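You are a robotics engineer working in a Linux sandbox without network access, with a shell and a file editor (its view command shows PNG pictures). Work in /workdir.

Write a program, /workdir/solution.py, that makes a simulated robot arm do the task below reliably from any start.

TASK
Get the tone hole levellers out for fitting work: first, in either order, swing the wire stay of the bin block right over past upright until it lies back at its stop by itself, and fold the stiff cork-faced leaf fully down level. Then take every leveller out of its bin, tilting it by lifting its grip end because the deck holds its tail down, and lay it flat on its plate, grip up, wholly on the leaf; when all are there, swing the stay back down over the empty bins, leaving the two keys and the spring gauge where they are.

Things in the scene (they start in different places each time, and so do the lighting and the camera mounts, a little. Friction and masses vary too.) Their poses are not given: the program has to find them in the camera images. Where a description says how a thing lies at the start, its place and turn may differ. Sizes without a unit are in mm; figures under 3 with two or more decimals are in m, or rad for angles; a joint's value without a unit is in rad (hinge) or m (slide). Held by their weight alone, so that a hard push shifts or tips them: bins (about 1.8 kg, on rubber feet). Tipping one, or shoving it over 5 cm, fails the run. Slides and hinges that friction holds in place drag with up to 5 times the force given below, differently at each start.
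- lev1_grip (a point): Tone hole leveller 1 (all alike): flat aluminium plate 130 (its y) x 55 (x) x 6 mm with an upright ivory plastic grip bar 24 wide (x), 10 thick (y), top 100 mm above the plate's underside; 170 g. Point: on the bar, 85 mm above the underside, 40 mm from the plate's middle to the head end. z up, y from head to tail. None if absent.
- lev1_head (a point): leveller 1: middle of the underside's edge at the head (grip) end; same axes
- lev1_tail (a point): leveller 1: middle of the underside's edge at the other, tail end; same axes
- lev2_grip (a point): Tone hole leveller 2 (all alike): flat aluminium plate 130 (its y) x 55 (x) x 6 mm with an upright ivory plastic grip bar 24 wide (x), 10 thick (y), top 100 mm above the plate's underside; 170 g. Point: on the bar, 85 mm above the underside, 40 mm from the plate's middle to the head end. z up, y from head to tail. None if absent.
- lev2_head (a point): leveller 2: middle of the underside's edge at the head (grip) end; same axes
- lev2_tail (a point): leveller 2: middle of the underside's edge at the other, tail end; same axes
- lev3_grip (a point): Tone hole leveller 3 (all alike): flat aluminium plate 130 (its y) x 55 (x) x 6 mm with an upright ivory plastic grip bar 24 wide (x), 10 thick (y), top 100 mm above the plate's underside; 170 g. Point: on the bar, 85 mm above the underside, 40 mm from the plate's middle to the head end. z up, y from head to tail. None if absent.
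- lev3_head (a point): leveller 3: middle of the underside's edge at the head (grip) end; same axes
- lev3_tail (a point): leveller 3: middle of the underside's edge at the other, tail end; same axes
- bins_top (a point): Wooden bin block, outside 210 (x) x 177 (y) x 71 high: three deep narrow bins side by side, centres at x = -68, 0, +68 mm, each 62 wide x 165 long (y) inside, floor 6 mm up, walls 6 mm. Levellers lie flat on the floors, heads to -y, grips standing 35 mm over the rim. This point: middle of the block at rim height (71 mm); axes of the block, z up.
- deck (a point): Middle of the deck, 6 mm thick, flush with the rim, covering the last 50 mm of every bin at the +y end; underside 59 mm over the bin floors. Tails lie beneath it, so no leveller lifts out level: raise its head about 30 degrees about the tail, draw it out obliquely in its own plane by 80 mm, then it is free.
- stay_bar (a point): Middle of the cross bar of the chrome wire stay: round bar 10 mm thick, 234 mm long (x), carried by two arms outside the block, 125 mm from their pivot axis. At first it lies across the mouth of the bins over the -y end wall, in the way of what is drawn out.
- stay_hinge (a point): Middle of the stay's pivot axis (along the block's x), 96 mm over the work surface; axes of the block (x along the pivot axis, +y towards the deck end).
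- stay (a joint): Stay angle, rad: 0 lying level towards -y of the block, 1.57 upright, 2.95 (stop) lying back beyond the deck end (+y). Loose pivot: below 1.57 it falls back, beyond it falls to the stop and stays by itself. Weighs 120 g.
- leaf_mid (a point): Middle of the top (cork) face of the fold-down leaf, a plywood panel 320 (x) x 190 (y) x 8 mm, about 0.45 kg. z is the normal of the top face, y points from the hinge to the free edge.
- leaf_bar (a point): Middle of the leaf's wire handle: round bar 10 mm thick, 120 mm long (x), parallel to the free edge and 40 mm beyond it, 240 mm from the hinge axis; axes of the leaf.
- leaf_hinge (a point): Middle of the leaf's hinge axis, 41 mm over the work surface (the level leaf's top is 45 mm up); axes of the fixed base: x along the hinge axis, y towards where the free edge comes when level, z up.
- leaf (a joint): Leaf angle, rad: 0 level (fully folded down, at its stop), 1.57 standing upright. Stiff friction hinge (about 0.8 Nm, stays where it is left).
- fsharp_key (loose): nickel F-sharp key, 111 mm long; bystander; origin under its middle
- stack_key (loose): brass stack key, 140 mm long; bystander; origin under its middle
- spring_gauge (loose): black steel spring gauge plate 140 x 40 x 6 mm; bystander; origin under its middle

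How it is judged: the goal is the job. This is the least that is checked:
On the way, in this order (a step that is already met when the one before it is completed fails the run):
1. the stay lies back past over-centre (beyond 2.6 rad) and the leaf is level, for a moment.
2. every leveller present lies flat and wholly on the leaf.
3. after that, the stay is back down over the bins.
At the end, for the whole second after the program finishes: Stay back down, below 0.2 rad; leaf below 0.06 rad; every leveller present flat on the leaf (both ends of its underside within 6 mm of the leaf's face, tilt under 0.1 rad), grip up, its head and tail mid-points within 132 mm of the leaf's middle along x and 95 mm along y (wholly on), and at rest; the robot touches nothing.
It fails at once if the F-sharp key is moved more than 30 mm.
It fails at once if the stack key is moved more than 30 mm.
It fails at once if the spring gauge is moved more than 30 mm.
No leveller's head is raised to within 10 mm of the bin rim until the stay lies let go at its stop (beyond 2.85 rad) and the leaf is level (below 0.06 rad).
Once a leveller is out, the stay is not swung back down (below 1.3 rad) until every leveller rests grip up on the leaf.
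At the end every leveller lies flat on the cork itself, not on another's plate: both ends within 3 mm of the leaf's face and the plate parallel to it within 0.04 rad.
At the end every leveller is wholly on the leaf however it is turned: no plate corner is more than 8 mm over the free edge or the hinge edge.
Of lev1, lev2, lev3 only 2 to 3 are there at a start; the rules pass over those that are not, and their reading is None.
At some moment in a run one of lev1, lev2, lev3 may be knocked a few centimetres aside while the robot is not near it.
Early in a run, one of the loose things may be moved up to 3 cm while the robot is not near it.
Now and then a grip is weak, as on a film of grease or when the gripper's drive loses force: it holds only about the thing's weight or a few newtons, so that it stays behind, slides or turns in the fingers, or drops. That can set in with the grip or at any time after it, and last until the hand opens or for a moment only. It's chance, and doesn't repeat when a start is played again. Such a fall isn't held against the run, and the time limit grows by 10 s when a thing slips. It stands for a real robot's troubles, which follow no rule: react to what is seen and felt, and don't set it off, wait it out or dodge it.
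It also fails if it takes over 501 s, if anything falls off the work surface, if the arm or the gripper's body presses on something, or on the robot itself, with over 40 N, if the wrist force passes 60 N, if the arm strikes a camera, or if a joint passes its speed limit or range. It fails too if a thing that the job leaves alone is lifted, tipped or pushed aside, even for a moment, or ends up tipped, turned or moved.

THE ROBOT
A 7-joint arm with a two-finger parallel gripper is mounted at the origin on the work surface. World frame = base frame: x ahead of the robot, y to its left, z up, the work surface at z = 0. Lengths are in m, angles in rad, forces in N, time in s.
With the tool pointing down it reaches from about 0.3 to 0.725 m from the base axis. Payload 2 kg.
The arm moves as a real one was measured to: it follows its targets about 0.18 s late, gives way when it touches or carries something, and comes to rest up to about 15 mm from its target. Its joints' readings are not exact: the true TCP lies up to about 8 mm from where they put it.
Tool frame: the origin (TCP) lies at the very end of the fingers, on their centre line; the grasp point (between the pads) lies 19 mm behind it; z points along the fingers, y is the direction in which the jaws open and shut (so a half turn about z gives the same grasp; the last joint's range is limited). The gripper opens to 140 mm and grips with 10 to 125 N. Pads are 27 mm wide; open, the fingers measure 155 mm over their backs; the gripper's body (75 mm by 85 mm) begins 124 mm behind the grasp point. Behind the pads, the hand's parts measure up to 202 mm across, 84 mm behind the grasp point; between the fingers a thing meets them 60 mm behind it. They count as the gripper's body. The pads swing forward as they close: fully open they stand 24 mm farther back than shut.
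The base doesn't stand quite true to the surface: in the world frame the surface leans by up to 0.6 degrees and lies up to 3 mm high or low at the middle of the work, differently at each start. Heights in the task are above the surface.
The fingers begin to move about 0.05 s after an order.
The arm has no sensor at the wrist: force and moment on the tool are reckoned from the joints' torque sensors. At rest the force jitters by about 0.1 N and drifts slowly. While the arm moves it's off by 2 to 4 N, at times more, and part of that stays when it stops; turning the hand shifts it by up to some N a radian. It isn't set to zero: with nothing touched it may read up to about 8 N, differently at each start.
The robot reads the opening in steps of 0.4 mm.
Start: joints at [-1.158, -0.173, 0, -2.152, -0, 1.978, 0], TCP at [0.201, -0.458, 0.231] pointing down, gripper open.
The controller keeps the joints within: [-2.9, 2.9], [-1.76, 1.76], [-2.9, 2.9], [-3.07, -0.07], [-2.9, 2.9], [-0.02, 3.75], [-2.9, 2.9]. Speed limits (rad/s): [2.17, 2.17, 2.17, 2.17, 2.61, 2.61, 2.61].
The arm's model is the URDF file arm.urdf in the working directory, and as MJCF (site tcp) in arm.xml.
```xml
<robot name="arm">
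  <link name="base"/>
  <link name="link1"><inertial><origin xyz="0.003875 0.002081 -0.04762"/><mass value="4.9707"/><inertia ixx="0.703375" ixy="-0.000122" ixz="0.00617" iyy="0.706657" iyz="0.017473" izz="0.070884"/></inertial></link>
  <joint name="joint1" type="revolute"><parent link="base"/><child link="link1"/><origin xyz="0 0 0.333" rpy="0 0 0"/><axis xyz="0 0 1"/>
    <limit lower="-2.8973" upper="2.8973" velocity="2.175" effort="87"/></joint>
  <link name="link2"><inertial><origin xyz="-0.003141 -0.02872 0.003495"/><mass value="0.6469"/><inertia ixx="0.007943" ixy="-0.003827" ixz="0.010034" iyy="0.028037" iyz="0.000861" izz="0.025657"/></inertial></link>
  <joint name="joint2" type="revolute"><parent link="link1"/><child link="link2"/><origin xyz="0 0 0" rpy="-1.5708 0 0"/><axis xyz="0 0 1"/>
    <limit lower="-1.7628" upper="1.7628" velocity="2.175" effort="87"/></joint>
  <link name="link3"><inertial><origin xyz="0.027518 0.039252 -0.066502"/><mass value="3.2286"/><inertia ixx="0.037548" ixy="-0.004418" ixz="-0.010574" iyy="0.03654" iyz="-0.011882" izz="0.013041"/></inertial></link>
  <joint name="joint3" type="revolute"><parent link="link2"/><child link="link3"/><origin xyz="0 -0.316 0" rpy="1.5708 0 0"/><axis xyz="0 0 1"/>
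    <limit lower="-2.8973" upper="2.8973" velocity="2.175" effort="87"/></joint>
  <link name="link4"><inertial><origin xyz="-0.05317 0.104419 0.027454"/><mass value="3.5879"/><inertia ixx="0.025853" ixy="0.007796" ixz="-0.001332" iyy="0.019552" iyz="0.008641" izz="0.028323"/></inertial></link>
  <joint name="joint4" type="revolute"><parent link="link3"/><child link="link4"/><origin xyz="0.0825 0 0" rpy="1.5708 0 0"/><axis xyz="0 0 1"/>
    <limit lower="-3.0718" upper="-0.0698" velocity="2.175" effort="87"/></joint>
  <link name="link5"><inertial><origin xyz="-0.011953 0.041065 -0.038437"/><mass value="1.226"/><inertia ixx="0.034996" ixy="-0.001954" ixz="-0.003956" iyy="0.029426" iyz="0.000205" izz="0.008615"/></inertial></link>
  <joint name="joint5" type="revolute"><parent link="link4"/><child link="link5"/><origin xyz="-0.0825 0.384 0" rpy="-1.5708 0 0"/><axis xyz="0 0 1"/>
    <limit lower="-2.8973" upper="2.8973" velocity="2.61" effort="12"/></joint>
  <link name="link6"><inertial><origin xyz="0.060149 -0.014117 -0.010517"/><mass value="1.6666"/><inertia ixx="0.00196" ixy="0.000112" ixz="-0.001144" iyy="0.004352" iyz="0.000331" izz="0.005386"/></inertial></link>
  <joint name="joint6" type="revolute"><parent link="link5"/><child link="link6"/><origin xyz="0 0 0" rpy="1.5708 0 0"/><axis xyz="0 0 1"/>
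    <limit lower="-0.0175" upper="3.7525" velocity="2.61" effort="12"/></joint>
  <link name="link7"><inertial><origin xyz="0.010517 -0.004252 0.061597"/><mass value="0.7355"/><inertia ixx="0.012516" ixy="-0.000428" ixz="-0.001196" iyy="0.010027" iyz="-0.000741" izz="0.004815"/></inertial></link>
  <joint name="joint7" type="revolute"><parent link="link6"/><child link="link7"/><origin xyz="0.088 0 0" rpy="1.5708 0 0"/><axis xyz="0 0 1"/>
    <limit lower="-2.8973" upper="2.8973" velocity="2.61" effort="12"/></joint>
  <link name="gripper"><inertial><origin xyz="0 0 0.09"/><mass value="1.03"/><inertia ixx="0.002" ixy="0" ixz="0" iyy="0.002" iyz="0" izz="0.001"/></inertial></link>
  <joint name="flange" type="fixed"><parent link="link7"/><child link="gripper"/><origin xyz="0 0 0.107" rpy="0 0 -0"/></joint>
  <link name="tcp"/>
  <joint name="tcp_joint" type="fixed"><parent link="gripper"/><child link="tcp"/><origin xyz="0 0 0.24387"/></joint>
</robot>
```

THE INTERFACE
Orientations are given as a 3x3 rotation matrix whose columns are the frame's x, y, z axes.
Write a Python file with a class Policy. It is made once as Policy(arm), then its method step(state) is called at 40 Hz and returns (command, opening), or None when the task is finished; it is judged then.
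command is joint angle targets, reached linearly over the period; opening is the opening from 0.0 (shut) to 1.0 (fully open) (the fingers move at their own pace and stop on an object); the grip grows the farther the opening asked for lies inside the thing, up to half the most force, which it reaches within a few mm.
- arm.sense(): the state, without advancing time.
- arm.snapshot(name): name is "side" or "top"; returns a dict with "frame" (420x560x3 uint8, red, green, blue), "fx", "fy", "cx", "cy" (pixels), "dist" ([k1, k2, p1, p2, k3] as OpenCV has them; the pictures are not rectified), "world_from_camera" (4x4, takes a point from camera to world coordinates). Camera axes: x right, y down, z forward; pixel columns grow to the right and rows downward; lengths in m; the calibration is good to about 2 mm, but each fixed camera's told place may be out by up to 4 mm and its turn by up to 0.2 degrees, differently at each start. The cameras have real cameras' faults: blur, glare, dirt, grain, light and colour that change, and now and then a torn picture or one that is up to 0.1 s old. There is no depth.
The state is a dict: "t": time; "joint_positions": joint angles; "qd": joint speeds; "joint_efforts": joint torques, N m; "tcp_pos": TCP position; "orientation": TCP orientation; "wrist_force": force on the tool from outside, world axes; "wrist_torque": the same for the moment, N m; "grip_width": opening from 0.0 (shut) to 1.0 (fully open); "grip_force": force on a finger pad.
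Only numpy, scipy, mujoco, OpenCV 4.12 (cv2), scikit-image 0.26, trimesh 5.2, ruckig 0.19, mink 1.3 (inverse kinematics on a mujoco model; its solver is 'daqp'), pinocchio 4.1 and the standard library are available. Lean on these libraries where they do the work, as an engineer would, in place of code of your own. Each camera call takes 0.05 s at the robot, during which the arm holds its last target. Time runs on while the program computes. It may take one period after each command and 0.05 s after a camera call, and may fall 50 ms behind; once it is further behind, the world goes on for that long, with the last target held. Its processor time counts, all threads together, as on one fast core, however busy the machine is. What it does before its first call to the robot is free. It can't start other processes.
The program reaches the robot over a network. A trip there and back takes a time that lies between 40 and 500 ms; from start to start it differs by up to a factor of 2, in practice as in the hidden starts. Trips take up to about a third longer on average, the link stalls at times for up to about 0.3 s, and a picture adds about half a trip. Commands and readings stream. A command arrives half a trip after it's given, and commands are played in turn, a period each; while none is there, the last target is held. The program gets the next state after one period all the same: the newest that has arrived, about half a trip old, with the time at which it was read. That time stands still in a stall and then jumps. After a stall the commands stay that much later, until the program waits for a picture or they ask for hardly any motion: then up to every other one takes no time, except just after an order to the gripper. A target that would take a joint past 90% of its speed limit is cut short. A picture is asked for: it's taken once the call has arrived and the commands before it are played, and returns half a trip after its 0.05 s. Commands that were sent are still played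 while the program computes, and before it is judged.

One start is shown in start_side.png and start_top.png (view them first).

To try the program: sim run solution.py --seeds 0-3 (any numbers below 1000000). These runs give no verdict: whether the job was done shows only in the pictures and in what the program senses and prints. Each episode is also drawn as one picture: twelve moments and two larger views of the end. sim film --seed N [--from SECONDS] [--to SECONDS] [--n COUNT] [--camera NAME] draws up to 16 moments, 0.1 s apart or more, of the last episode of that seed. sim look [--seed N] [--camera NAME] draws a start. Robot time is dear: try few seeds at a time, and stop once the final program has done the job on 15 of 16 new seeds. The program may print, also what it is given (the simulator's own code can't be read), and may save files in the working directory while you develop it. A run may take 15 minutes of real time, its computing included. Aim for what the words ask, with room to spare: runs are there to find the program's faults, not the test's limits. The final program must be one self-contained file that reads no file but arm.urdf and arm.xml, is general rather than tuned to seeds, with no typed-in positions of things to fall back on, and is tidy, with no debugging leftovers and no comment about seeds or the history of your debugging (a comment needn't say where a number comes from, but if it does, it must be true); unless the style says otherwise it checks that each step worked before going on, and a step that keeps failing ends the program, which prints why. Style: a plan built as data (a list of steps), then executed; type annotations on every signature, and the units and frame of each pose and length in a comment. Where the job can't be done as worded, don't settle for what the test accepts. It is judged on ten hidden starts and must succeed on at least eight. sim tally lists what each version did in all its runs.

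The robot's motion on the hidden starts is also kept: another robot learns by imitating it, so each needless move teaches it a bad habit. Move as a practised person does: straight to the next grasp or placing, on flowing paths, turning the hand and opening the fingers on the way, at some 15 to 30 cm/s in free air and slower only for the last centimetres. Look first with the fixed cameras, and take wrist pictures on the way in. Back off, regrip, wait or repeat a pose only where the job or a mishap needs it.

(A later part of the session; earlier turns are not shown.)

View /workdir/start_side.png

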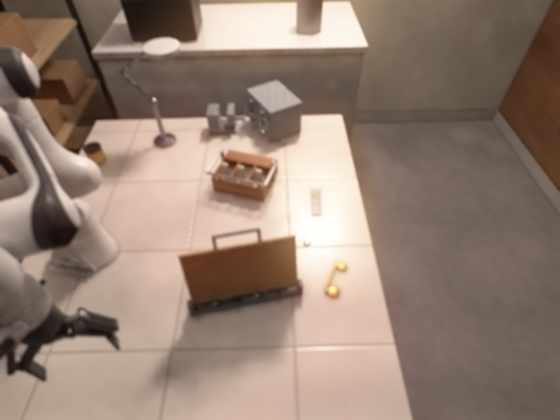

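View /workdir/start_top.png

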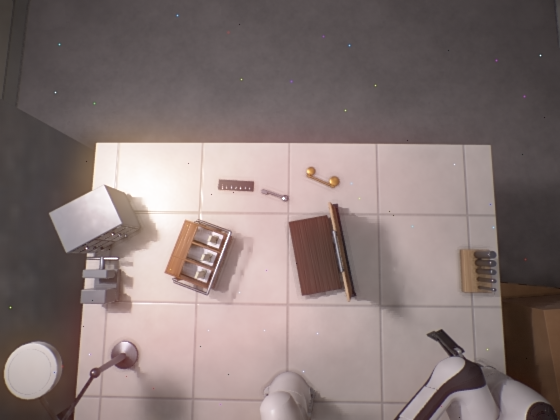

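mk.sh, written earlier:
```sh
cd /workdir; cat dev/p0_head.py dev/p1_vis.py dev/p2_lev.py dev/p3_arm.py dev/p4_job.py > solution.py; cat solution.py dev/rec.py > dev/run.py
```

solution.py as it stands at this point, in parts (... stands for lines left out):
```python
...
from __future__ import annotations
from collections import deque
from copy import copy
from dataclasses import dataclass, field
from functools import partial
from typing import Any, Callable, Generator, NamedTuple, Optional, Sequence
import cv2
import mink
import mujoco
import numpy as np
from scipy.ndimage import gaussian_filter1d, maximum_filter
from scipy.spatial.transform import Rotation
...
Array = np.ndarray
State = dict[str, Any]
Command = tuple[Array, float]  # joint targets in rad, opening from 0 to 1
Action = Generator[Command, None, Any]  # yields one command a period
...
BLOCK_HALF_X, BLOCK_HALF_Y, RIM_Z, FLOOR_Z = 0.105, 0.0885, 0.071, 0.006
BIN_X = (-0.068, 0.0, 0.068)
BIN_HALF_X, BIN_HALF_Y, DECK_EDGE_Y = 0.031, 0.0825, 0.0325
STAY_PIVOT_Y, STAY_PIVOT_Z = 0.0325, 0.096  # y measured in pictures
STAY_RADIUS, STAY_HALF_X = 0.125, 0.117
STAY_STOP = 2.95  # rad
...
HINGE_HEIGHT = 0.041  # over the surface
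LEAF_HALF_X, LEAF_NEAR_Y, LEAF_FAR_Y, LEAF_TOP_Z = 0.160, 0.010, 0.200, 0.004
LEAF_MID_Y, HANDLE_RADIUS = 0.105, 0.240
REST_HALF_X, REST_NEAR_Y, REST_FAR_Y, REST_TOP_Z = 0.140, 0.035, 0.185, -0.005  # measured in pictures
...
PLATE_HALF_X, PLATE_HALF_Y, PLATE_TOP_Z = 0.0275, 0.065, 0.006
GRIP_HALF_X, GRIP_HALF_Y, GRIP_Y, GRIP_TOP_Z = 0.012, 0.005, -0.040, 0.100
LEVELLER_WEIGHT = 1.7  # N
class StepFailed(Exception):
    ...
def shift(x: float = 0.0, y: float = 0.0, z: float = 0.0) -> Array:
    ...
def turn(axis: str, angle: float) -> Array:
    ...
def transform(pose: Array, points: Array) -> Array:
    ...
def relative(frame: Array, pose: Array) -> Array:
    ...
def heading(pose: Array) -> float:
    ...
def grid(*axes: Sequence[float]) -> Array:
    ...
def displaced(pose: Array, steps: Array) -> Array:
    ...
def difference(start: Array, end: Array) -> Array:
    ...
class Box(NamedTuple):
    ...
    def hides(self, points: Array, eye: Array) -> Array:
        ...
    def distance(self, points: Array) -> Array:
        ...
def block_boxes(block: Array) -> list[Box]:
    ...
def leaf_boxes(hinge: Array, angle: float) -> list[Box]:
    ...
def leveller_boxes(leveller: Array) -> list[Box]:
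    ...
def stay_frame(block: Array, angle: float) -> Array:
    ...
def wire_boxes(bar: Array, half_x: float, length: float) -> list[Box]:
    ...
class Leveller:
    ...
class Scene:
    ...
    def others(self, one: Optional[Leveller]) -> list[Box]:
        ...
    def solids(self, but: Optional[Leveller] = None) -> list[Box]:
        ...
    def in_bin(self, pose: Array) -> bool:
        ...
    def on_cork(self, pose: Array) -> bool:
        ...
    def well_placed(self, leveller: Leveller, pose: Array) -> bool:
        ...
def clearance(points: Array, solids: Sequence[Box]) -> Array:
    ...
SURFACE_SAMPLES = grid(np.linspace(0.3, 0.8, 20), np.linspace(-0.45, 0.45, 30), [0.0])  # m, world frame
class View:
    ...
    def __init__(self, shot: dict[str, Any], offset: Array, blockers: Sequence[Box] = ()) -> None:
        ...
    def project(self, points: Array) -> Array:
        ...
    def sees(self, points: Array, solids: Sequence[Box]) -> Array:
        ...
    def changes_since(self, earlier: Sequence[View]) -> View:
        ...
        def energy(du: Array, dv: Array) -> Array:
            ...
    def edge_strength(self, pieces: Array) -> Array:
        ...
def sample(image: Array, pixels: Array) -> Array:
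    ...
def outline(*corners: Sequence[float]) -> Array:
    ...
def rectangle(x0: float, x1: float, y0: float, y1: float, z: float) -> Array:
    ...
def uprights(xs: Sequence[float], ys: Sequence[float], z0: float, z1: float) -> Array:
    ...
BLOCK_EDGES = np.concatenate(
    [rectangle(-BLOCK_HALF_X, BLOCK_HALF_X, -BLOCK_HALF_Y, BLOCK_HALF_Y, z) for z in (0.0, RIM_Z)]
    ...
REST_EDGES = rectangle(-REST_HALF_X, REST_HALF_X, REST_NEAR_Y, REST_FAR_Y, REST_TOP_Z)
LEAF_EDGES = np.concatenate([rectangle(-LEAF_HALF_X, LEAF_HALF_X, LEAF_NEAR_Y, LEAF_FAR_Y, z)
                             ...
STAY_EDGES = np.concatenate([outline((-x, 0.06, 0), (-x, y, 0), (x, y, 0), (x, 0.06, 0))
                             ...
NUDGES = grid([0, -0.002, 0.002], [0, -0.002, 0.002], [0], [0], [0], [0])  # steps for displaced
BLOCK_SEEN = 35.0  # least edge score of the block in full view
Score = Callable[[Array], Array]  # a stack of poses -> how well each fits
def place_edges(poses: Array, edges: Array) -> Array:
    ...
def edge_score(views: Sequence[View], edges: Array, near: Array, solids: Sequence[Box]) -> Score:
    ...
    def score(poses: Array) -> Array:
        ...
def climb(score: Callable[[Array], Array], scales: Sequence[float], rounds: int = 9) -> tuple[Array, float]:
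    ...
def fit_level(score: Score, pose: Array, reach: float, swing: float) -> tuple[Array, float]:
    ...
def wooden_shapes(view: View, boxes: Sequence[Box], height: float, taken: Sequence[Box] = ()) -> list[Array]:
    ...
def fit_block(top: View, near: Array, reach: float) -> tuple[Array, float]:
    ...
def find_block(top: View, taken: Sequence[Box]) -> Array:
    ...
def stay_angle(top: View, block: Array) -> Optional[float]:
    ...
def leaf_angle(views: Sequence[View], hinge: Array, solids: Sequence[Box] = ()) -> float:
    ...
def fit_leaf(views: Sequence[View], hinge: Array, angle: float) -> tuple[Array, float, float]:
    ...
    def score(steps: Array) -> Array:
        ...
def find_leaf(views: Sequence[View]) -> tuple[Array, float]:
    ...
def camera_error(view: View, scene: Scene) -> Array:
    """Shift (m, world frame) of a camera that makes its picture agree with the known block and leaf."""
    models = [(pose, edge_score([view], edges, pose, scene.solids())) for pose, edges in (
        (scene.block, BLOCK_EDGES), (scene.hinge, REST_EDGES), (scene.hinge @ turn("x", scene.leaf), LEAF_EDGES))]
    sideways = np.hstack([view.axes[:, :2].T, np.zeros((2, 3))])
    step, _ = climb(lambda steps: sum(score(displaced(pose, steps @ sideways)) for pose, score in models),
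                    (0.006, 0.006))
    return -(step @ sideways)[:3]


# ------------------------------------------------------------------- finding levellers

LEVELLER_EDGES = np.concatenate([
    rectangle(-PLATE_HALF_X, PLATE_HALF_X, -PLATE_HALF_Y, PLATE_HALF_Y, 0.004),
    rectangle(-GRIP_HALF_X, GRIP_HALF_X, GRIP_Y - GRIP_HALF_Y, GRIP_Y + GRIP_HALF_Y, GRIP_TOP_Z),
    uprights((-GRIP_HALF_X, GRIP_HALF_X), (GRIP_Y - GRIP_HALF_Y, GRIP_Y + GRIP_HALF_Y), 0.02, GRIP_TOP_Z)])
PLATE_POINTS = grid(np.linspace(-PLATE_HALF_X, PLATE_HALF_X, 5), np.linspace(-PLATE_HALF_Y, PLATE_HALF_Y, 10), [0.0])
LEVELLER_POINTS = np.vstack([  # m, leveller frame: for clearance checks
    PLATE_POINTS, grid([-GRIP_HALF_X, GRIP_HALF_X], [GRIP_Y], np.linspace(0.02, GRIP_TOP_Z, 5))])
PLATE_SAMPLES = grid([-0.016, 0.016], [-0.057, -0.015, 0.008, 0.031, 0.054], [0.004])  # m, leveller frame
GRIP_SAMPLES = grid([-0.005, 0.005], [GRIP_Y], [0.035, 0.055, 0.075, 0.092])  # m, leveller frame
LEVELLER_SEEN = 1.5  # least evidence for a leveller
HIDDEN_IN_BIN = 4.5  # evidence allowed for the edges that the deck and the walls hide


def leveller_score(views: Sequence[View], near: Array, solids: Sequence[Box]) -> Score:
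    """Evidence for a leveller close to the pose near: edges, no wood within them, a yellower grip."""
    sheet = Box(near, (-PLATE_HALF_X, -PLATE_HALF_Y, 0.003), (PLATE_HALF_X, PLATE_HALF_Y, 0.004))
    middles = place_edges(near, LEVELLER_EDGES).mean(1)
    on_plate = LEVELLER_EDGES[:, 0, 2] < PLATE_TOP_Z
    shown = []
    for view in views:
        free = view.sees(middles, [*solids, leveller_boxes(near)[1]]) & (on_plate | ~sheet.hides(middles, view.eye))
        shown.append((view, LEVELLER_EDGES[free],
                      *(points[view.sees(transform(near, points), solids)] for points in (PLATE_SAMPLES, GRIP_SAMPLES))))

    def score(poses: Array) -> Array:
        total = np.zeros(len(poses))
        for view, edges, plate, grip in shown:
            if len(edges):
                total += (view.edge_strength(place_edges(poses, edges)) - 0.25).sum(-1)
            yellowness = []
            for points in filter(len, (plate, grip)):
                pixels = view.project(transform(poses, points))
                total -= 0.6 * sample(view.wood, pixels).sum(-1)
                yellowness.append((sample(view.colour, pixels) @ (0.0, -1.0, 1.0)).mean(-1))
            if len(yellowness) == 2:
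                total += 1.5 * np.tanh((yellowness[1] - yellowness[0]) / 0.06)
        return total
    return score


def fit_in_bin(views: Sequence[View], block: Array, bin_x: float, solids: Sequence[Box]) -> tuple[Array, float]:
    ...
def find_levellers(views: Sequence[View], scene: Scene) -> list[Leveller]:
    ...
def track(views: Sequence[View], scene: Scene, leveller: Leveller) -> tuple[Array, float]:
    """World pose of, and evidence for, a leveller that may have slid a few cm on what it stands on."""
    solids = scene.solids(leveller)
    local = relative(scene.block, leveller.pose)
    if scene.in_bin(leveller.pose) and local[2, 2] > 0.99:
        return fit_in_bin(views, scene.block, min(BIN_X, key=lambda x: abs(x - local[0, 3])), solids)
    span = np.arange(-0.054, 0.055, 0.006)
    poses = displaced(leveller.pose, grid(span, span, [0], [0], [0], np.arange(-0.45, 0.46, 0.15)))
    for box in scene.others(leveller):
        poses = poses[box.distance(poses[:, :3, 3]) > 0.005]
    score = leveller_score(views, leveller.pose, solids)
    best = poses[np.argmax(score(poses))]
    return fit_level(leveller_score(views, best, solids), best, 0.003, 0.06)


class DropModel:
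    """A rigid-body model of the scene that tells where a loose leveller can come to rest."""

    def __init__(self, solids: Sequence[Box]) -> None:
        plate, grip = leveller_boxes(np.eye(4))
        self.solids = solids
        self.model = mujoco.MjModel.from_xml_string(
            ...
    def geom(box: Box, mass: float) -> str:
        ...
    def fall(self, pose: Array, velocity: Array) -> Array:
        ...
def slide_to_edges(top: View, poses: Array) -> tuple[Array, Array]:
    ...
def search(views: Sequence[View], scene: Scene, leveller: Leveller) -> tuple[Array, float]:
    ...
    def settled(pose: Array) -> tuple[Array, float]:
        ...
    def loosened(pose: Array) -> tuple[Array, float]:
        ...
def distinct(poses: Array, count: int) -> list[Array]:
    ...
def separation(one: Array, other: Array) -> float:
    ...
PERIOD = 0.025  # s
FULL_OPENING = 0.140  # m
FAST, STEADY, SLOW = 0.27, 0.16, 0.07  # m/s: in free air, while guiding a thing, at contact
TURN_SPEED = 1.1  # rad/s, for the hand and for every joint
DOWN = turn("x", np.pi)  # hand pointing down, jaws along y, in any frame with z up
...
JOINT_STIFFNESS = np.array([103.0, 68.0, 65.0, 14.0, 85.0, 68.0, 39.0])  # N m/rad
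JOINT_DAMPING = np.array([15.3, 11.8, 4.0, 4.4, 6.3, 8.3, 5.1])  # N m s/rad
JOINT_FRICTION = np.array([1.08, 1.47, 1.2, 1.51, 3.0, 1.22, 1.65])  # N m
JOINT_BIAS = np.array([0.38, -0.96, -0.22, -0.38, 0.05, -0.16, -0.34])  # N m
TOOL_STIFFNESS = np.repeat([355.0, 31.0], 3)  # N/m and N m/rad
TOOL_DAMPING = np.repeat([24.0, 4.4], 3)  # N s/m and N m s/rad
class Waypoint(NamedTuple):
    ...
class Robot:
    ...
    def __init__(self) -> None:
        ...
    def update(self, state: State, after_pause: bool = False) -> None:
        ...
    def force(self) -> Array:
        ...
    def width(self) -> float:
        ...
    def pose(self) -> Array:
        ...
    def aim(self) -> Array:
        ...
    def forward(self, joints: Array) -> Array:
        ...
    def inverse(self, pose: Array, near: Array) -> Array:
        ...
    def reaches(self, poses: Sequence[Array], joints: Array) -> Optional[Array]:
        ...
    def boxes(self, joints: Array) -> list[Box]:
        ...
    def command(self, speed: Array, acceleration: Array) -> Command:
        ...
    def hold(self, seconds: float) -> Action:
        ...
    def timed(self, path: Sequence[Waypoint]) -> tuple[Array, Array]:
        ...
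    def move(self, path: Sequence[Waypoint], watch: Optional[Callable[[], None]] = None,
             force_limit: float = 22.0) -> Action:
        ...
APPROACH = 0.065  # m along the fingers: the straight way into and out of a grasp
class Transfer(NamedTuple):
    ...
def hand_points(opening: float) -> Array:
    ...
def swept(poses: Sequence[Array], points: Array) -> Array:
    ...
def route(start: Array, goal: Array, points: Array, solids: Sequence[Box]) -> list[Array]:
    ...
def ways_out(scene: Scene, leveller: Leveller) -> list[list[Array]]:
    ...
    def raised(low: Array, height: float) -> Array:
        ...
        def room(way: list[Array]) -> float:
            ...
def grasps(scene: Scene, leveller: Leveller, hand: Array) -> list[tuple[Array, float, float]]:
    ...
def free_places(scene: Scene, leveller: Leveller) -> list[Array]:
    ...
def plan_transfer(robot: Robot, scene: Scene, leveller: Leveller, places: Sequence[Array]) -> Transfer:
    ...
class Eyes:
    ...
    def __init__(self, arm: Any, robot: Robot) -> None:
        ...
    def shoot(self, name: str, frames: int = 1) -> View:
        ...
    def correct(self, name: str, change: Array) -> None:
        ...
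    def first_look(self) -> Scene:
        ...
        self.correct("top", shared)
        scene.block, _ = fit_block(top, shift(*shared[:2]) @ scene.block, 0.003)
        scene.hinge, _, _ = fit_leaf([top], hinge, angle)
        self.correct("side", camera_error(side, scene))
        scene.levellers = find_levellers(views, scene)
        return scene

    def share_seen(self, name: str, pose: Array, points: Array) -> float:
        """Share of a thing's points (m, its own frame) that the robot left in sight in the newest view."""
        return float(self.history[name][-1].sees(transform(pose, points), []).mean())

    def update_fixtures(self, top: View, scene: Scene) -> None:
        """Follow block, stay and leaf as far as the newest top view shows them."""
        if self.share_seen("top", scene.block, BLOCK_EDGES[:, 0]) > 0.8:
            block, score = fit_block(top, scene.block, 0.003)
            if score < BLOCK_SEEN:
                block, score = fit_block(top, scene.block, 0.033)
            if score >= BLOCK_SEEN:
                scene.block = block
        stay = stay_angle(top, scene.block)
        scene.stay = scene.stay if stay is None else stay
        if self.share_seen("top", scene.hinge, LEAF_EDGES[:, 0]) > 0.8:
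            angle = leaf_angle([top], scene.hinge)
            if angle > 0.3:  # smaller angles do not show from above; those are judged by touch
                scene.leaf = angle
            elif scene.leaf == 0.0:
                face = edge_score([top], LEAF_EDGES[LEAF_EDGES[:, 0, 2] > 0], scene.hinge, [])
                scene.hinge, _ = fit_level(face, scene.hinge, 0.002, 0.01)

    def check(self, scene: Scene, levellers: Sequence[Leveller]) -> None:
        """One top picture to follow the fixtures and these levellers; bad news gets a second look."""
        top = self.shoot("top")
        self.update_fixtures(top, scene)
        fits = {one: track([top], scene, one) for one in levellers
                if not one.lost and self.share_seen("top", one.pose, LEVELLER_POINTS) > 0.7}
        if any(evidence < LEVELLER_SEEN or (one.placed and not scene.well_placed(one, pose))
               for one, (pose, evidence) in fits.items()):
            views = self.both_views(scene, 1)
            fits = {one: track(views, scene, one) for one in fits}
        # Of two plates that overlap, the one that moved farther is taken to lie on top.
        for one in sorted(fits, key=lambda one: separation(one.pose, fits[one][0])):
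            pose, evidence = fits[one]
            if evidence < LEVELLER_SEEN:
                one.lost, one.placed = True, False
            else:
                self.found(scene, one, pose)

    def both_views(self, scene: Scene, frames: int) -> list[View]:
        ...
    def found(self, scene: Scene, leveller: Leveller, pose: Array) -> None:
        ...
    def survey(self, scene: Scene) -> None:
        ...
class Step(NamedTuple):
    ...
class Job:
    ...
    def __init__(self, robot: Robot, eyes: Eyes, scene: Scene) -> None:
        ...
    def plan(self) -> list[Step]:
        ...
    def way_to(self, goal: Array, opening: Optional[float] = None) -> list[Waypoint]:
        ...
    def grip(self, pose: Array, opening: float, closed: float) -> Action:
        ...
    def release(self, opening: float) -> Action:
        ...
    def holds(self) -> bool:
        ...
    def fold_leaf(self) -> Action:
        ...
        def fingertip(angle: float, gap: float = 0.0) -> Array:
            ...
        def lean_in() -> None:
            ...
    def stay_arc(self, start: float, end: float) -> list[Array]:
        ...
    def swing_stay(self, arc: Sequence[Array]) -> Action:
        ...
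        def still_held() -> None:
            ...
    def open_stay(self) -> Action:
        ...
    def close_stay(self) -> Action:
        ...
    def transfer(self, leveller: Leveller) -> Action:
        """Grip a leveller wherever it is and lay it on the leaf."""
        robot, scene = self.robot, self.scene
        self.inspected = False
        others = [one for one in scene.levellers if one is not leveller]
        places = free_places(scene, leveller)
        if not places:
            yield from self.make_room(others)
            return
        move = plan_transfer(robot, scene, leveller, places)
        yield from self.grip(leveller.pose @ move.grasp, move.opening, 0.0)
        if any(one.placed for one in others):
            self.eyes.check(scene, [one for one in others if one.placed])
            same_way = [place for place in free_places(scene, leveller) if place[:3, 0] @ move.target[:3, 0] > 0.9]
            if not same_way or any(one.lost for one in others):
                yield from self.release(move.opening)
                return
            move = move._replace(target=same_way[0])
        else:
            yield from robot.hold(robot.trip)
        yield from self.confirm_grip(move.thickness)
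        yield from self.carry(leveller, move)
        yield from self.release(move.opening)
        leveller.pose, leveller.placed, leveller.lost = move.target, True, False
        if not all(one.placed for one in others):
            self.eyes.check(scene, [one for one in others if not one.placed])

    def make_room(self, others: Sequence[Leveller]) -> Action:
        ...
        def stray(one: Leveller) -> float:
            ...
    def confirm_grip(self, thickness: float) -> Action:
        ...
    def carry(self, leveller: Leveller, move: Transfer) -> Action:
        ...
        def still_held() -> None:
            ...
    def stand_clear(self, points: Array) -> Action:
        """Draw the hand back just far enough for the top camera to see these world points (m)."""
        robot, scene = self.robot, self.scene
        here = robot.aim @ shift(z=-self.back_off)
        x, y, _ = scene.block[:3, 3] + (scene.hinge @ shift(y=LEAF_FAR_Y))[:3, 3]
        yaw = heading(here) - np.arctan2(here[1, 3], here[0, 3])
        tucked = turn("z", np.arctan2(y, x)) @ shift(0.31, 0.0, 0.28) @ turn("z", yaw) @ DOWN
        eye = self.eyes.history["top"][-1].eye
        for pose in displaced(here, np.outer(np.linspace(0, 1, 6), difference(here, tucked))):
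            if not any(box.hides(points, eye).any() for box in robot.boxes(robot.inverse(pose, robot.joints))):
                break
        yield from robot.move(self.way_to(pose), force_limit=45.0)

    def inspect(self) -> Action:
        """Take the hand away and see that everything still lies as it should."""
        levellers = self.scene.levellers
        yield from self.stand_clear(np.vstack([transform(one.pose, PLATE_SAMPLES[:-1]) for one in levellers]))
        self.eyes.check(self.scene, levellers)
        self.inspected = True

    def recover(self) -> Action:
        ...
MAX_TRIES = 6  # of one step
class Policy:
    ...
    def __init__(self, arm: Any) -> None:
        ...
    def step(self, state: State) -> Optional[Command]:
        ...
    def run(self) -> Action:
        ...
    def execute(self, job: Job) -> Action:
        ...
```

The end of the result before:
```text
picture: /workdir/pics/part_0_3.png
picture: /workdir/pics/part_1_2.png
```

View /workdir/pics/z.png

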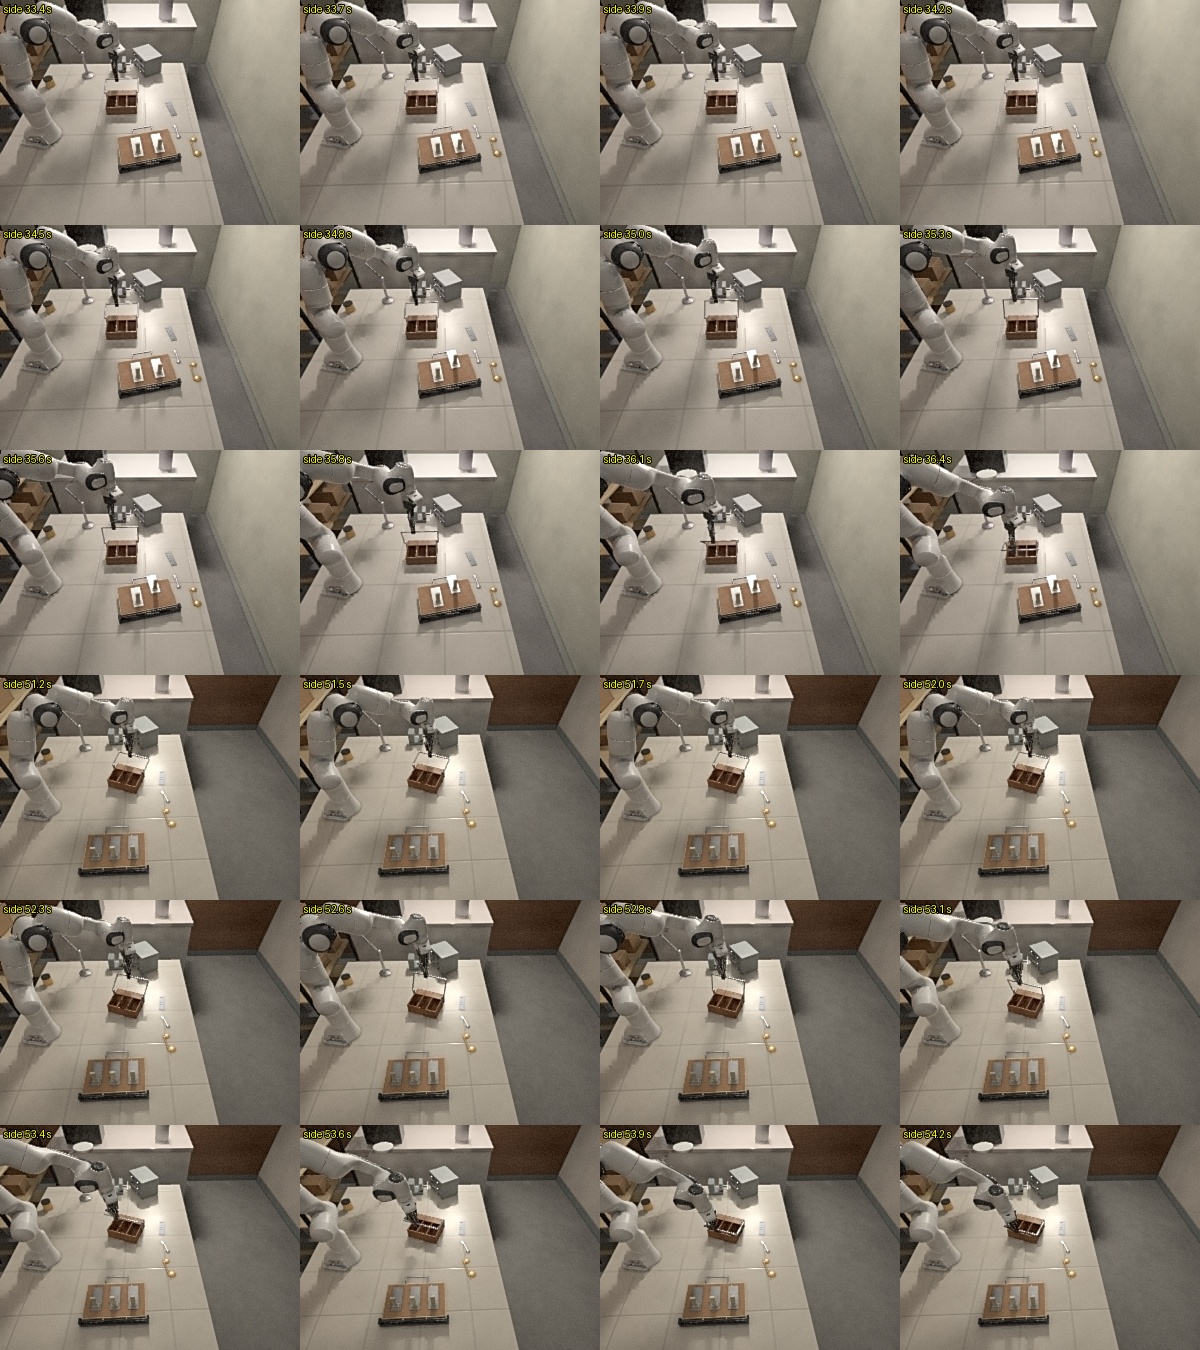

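```bash
cd /workdir; python3 - <<'E'
p='dev/p2_lev.py';s=open(p).read()
a=s.index("    span = np.arange(-0.054");b=s.index("class DropModel")
s=s[:a]+'''    span = np.arange(-13, 14) * 0.007
    steps = grid(span, span, [0], [0], [0], np.arange(-3, 4) * 0.15)
    poses = displaced(leveller.pose, steps[np.hypot(steps[:, 0], steps[:, 1]) <= span[-1]])
    for box in scene.others(leveller):
        poses = poses[box.distance(poses[:, :3, 3]) > 0.005]
    slid = np.linalg.norm(poses[:, :3, 3] - leveller.pose[:3, 3], axis=1)
    best = poses[np.argmax(leveller_score(views, leveller.pose, solids)(poses) - 20 * slid)]
    return fit_level(leveller_score(views, best, solids), best, 0.004, 0.06)


'''+s[b:]
open(p,'w').write(s)
p='dev/p4_job.py';s=open(p).read()
s=s.replace('''name: str, pose: Array, points: Array) -> float:
        """Share of a thing's points (m, its own frame) that the robot left in sight in the newest view."""
        return float(self.history[name][-1].sees(transform(pose, points), []).mean())
''','''points: Array, joints: Optional[Array] = None) -> float:
        """Share of world points (m) that the arm, here or at joints (rad), leaves in the top camera's sight."""
        boxes = self.robot.boxes(self.robot.joints if joints is None else joints)
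        return 1.0 - float(np.any([box.hides(points, self.history["top"][-1].eye) for box in boxes], 0).mean())

    def in_sight(self, leveller: Leveller) -> bool:
        """Whether a top picture taken now would show the leveller."""
        return not leveller.lost and self.share_seen(transform(leveller.pose, LEVELLER_POINTS)) > 0.7
''').replace('self.share_seen("top", scene.block, BLOCK_EDGES[:, 0])','self.share_seen(transform(scene.block, BLOCK_EDGES[:, 0]))').replace('self.share_seen("top", scene.hinge, LEAF_EDGES[:, 0])','self.share_seen(transform(scene.hinge, LEAF_EDGES[:, 0]))').replace('''levellers
                if not one.lost and self.share_seen("top", one.pose, LEVELLER_POINTS) > 0.7}''','levellers if self.in_sight(one)}')
s=s.replace('''        eye = self.eyes.history["top"][-1].eye
''','').replace("not any(box.hides(points, eye).any() for box in robot.boxes(robot.inverse(pose, robot.joints)))","self.eyes.share_seen(points, robot.inverse(pose, robot.joints)) > 0.97").replace("PLATE_SAMPLES[:-1]","PLATE_SAMPLES")
s=s.replace("        if any(one.placed for one in others):","        if any(one.placed and self.eyes.in_sight(one) for one in others):").replace("        if not all(one.placed for one in others):","        if any(not one.placed and self.eyes.in_sight(one) for one in others):")
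open(p,'w').write(s)
E
sh dev/mk.sh; cat > dev/t6.py <<'E'
exec(open('solution.py').read()); import time
rng=np.random.default_rng(1); r=Robot()
class E:
    def check(s,sc,l):
        for o in l: o.seen_at=1e9
    def in_sight(s,o): return False
bad=0
for n in range(60):
    c=lambda a,b: rng.choice([a,b,rng.uniform(a,b)])
    while 1:
        bx,by=c(.41,.64),c(.11,.35); hx,hy=c(.42,.64),c(-.42,-.15)
        if np.hypot(bx,by)<.66 and by-hy>.37 and np.hypot(hx,hy)<.74: break
    B=shift(bx,by)@turn('z',c(-.52,.52));H=shift(hx,hy,.041)@turn('z',c(-.22,.22))
    S=Scene(B,H,c(1.,1.78),0.,[Leveller(B@shift(x,.008,.006),sx) for x,sx in zip(BIN_X,(-.088,0,.088))]);a0=S.leaf
    r.joints=np.array([-1.158,-.173,0,-2.152,0,1.978,0]);r.opening=0;r.height_error=0;t=0
    up=lambda:r.update(dict(t=t,joint_positions=r.joints,wrist_force=np.zeros(3),grip_width=max(r.opening,.0085)/.14,grip_force=60.))
    up();J=Job(r,E(),S);Q=[];tilts=[];mc=1
    try:
        for st in J.plan()[:-1]:
            mt=0
            for cmd in st.run():
                t+=.025;up();Q.append(cmd[0]);mt=max(mt,np.arccos(min(1,-r.aim[2,2])))
                if st.name[0]=='f' and len(Q)%3==0 and np.linalg.norm(relative(H@turn('x',a0),r.aim)[:3,3]-(-.11,.172,0))>.05 and mc>0: mc=min(mc,clearance(transform(r.aim,hand_points(0)),S.solids()))
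                elif st.name[0]=='f' and len(Q)%3==0 and mc>0: keep=mc;mc=-9
            tilts.append(round(float(mt),2))
        msg=''
    except StepFailed as e: msg=st.name+str(e)
    v=abs(np.diff(Q,axis=0)).max()/.025
    if msg or min(tilts[2:5])<.48 or v>1.9 or mc!=-9 or keep<.018: print(n,np.round([bx,by,heading(B),hx,hy,heading(H),a0],2),tilts,'v%.1f t%.0f'%(v,t),round(mc,3),round(keep,3),msg)
E
OMP_NUM_THREADS=1 python3 dev/t6.py
```

```text
0 [ 0.53  0.14 -0.52  0.42 -0.42  0.22  1.02] [0.26, 0.0, 0.52, 0.52, 0.52, 0.0] v3.7 t42 -9 0.04 
1 [ 0.53  0.35 -0.52  0.49 -0.3   0.22  1.  ] [0.25, 0.0, 0.52, 0.42, 0.42, 0.0] v5.7 t45 -9 0.042 
2 [ 0.47  0.11  0.52  0.42 -0.42  0.22  1.03] [0.26, 0.0, 0.52, 0.52, 0.52, 0.0] v2.7 t40 -9 0.04 
3 [ 0.41  0.23  0.19  0.64 -0.15  0.13  1.  ] [0.25, 0.0, 0.52, 0.52, 0.52, 0.0] v3.4 t38 -9 0.046 
4 [ 0.64  0.11 -0.23  0.61 -0.29 -0.22  1.78] [0.63, 0.0, 0.52, 0.52, 0.52, 0.0] v4.3 t37 -9 0.045 
5 [ 0.41  0.32  0.44  0.64 -0.15  0.22  1.52] [0.38, 0.0, 0.52, 0.52, 0.52, 0.0] v3.1 t40 -9 0.038 
6 [ 0.47  0.16 -0.52  0.42 -0.42  0.22  1.54] [0.39, 0.0, 0.52, 0.52, 0.52, 0.0] v4.8 t43 -9 0.043 
7 [ 0.41  0.35  0.52  0.42 -0.15  0.22  1.78] [0.63, 0.09, 0.52, 0.52, 0.52, 0.0] v2.7 t40 -9 0.043 
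8 [ 0.41  0.35 -0.52  0.5  -0.15 -0.22  1.06] [0.26, 0.0, 0.52, 0.52, 0.52, 0.0] v4.4 t41 -9 0.052 
9 [ 0.41  0.28  0.52  0.42 -0.15  0.22  1.57] [0.42, 0.09, 0.52, 0.52, 0.52, 0.0] v2.6 t38 -9 0.047 
10 [ 0.41  0.35 -0.19  0.42 -0.42 -0.22  1.76] [0.61, 0.0, 0.52, 0.52, 0.52, 0.0] v4.1 t46 -9 0.037 
11 [ 0.48  0.29  0.52  0.64 -0.15  0.15  1.  ] [0.25, 0.0, 0.52, 0.52, 0.52, 0.0] v3.2 t38 -9 0.044 
12 [ 0.45  0.35  0.13  0.64 -0.15  0.01  1.  ] [0.25, 0.0, 0.52, 0.52, 0.52, 0.0] v3.2 t40 -9 0.042 
13 [ 0.64  0.11  0.52  0.59 -0.32 -0.05  1.78] [0.63, 0.0, 0.52, 0.52, 0.52, 0.0] v6.0 t39 -9 0.043 
14 [ 0.41  0.26  0.52  0.5  -0.41  0.22  1.78] [0.53, 0.0, 0.52, 0.52, 0.52, 0.0] v2.7 t45 -9 0.037 
15 [ 0.41  0.2   0.11  0.55 -0.42  0.22  1.2 ] [0.3, 0.0, 0.52, 0.52, 0.52, 0.0] v5.5 t42 -9 0.042 
16 [ 0.43  0.24 -0.48  0.42 -0.15 -0.22  1.78] [0.63, 0.0, 0.52, 0.52, 0.52, 0.0] v2.9 t38 -9 0.04 
17 [ 0.41  0.15 -0.52  0.64 -0.23  0.22  1.  ] [0.25, 0.0, 0.52, 0.52, 0.52, 0.0] v3.2 t39 -9 0.045 
18 [ 0.41  0.35  0.52  0.42 -0.24 -0.21  1.78] [0.63, 0.0, 0.52, 0.52, 0.52, 0.0] v2.3 t41 -9 0.041 
19 [ 0.41  0.11 -0.36  0.64 -0.3  -0.22  1.  ] [0.25, 0.0, 0.52, 0.52, 0.52, 0.01] v4.1 t40 -9 0.046 
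20 [ 0.6   0.11 -0.52  0.63 -0.33  0.22  1.78] [0.51, 0.0, 0.52, 0.52, 0.52, 0.0] v5.8 t41 -9 0.032 
21 [ 0.41  0.26 -0.52  0.5  -0.15  0.22  1.78] [0.63, 0.0, 0.52, 0.52, 0.52, 0.0] v3.4 t40 -9 0.043 
22 [ 0.41  0.11  0.34  0.58 -0.42 -0.22  1.15] [0.29, 0.0, 0.52, 0.52, 0.52, 0.0] v4.2 t41 -9 0.047 
23 [ 0.49  0.35  0.52  0.64 -0.15  0.05  1.  ] [0.25, 0.0, 0.52, 0.52, 0.52, 0.0] v3.2 t39 -9 0.049 
24 [ 0.41  0.35  0.52  0.64 -0.15  0.22  1.  ] [0.25, 0.0, 0.52, 0.52, 0.52, 0.0] v3.1 t40 -9 0.05 
25 [ 0.41  0.11 -0.31  0.56 -0.27 -0.22  1.78] [0.63, 0.0, 0.52, 0.52, 0.52, 0.0] v3.7 t38 -9 0.039 
26 [ 0.54  0.35  0.52  0.42 -0.15 -0.12  1.  ] [0.25, 0.0, 0.52, 0.52, 0.52, 0.0] v3.1 t39 -9 0.045 
27 [ 0.45  0.35 -0.52  0.42 -0.15  0.22  1.31] [0.33, 0.09, 0.52, 0.52, 0.52, 0.0] v4.7 t42 -9 0.046 
28 [ 0.41  0.17  0.52  0.58 -0.21  0.13  1.78] [0.63, 0.0, 0.52, 0.52, 0.52, 0.0] v4.9 t38 -9 0.043 
29 [ 0.41  0.35  0.52  0.42 -0.28 -0.22  1.78] [0.63, 0.0, 0.52, 0.52, 0.52, 0.0] v2.7 t42 -9 0.04 
30 [ 0.62  0.14 -0.52  0.59 -0.31 -0.22  1.07] [0.27, 0.0, 0.52, 0.52, 0.42, 0.0] v4.5 t39 -9 0.042 
31 [ 0.41  0.35 -0.52  0.64 -0.32 -0.08  1.42] [0.36, 0.0, 0.52, 0.52, 0.52, 0.0] v4.7 t47 -9 0.045 
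32 [ 0.51  0.19 -0.18  0.42 -0.38  0.21  1.77] [0.62, 0.0, 0.52, 0.52, 0.52, 0.0] v2.7 t43 -9 0.041 
33 [ 0.41  0.33  0.08  0.58 -0.24 -0.22  1.78] [0.63, 0.0, 0.52, 0.52, 0.52, 0.0] v3.4 t42 -9 0.038 
34 [ 0.43  0.29  0.52  0.64 -0.34  0.22  1.  ] [0.25, 0.0, 0.52, 0.52, 0.52, 0.0] v3.6 t43 -9 0.044 
35 [ 0.41  0.35 -0.12  0.64 -0.15  0.22  1.18] [0.3, 0.0, 0.52, 0.52, 0.52, 0.0] v3.9 t41 -9 0.042 
36 [ 0.41  0.35  0.38  0.64 -0.15  0.06  1.78] [0.63, 0.0, 0.52, 0.52, 0.52, 0.0] v4.2 t41 -9 0.04 
37 [ 0.41  0.11  0.52  0.42 -0.42 -0.22  1.73] [0.58, 0.0, 0.52, 0.52, 0.52, 0.0] v4.6 t40 -9 0.04 
38 [ 0.41  0.11 -0.52  0.59 -0.42  0.22  1.17] [0.29, 0.0, 0.52, 0.52, 0.52, 0.0] v5.1 t41 -9 0.042 
39 [ 0.64  0.11 -0.52  0.64 -0.29 -0.06  1.  ] [0.25, 0.0, 0.52, 0.52, 0.42, 0.0] v5.7 t38 -9 0.05 
40 [ 0.41  0.17  0.14  0.61 -0.37  0.19  1.78] [0.5, 0.0, 0.52, 0.52, 0.52, 0.0] v3.4 t42 -9 0.029 
41 [ 0.43  0.19 -0.52  0.43 -0.42 -0.07  1.  ] [0.25, 0.0, 0.52, 0.52, 0.52, 0.0] v2.6 t42 -9 0.047 
42 [ 0.43  0.32  0.52  0.52 -0.19  0.11  1.78] [0.63, 0.0, 0.52, 0.52, 0.52, 0.0] v3.4 t40 -9 0.042 
43 [ 0.47  0.11 -0.52  0.43 -0.42  0.22  1.31] [0.33, 0.0, 0.52, 0.52, 0.52, 0.0] v2.8 t41 -9 0.033 
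44 [ 0.41  0.35 -0.25  0.63 -0.3  -0.05  1.  ] [0.25, 0.0, 0.52, 0.52, 0.52, 0.0] v3.8 t45 -9 0.045 
45 [ 0.64  0.11 -0.52  0.42 -0.42  0.21  1.01] [0.25, 0.0, 0.52, 0.52, 0.42, 0.0] v5.7 t42 -9 0.046 
46 [ 0.52  0.35 -0.52  0.42 -0.42  0.22  1.78] [0.58, 0.0, 0.52, 0.52, 0.42, 0.0] v5.8 t50 -9 0.037 
47 [ 0.49  0.35 -0.52  0.42 -0.42  0.22  1.51] [0.38, 0.0, 0.52, 0.52, 0.52, 0.0] v5.1 t49 -9 0.043 
48 [ 0.41  0.35  0.27  0.64 -0.18 -0.04  1.03] [0.26, 0.0, 0.52, 0.52, 0.52, 0.0] v3.4 t41 -9 0.042 
49 [ 0.41  0.11 -0.52  0.42 -0.42 -0.22  1.29] [0.32, 0.0, 0.52, 0.52, 0.52, 0.0] v2.5 t40 -9 0.042 
50 [ 0.45  0.35 -0.52  0.52 -0.42 -0.22  1.78] [0.63, 0.0, 0.52, 0.52, 0.52, 0.0] v6.1 t48 -9 0.043 
51 [ 0.49  0.11 -0.27  0.49 -0.41  0.22  1.78] [0.54, 0.0, 0.52, 0.52, 0.52, 0.0] v2.5 t41 -9 0.034 
52 [ 0.48  0.35  0.52  0.42 -0.42  0.22  1.1 ] [0.27, 0.0, 0.52, 0.52, 0.52, 0.0] v2.7 t46 -9 0.04 
53 [ 0.56  0.24  0.52  0.49 -0.15 -0.22  1.78] [0.63, 0.0, 0.52, 0.52, 0.52, 0.0] v2.5 t37 -9 0.051 
54 [ 0.59  0.11 -0.52  0.42 -0.33  0.22  1.61] [0.46, 0.0, 0.52, 0.52, 0.52, 0.0] v4.2 t41 -9 0.043 
55 [ 0.64  0.12 -0.26  0.47 -0.42  0.22  1.71] [0.52, 0.0, 0.52, 0.52, 0.52, 0.0] v4.0 t43 -9 0.037 
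56 [ 0.64  0.11  0.12  0.42 -0.42  0.22  1.78] [0.58, 0.0, 0.52, 0.52, 0.52, 0.0] v3.2 t43 -9 0.037 
57 [ 0.48  0.35 -0.22  0.64 -0.27  0.22  1.78] [0.57, 0.0, 0.52, 0.52, 0.52, 0.0] v5.8 t45 -9 0.038 
58 [ 0.64  0.11  0.52  0.42 -0.42  0.22  1.78] [0.58, 0.0, 0.52, 0.52, 0.52, 0.0] v2.9 t44 -9 0.037 
59 [ 0.41  0.35 -0.5   0.55 -0.42 -0.09  1.13] [0.28, 0.0, 0.52, 0.52, 0.52, 0.0] v4.0 t47 -9 0.046
```

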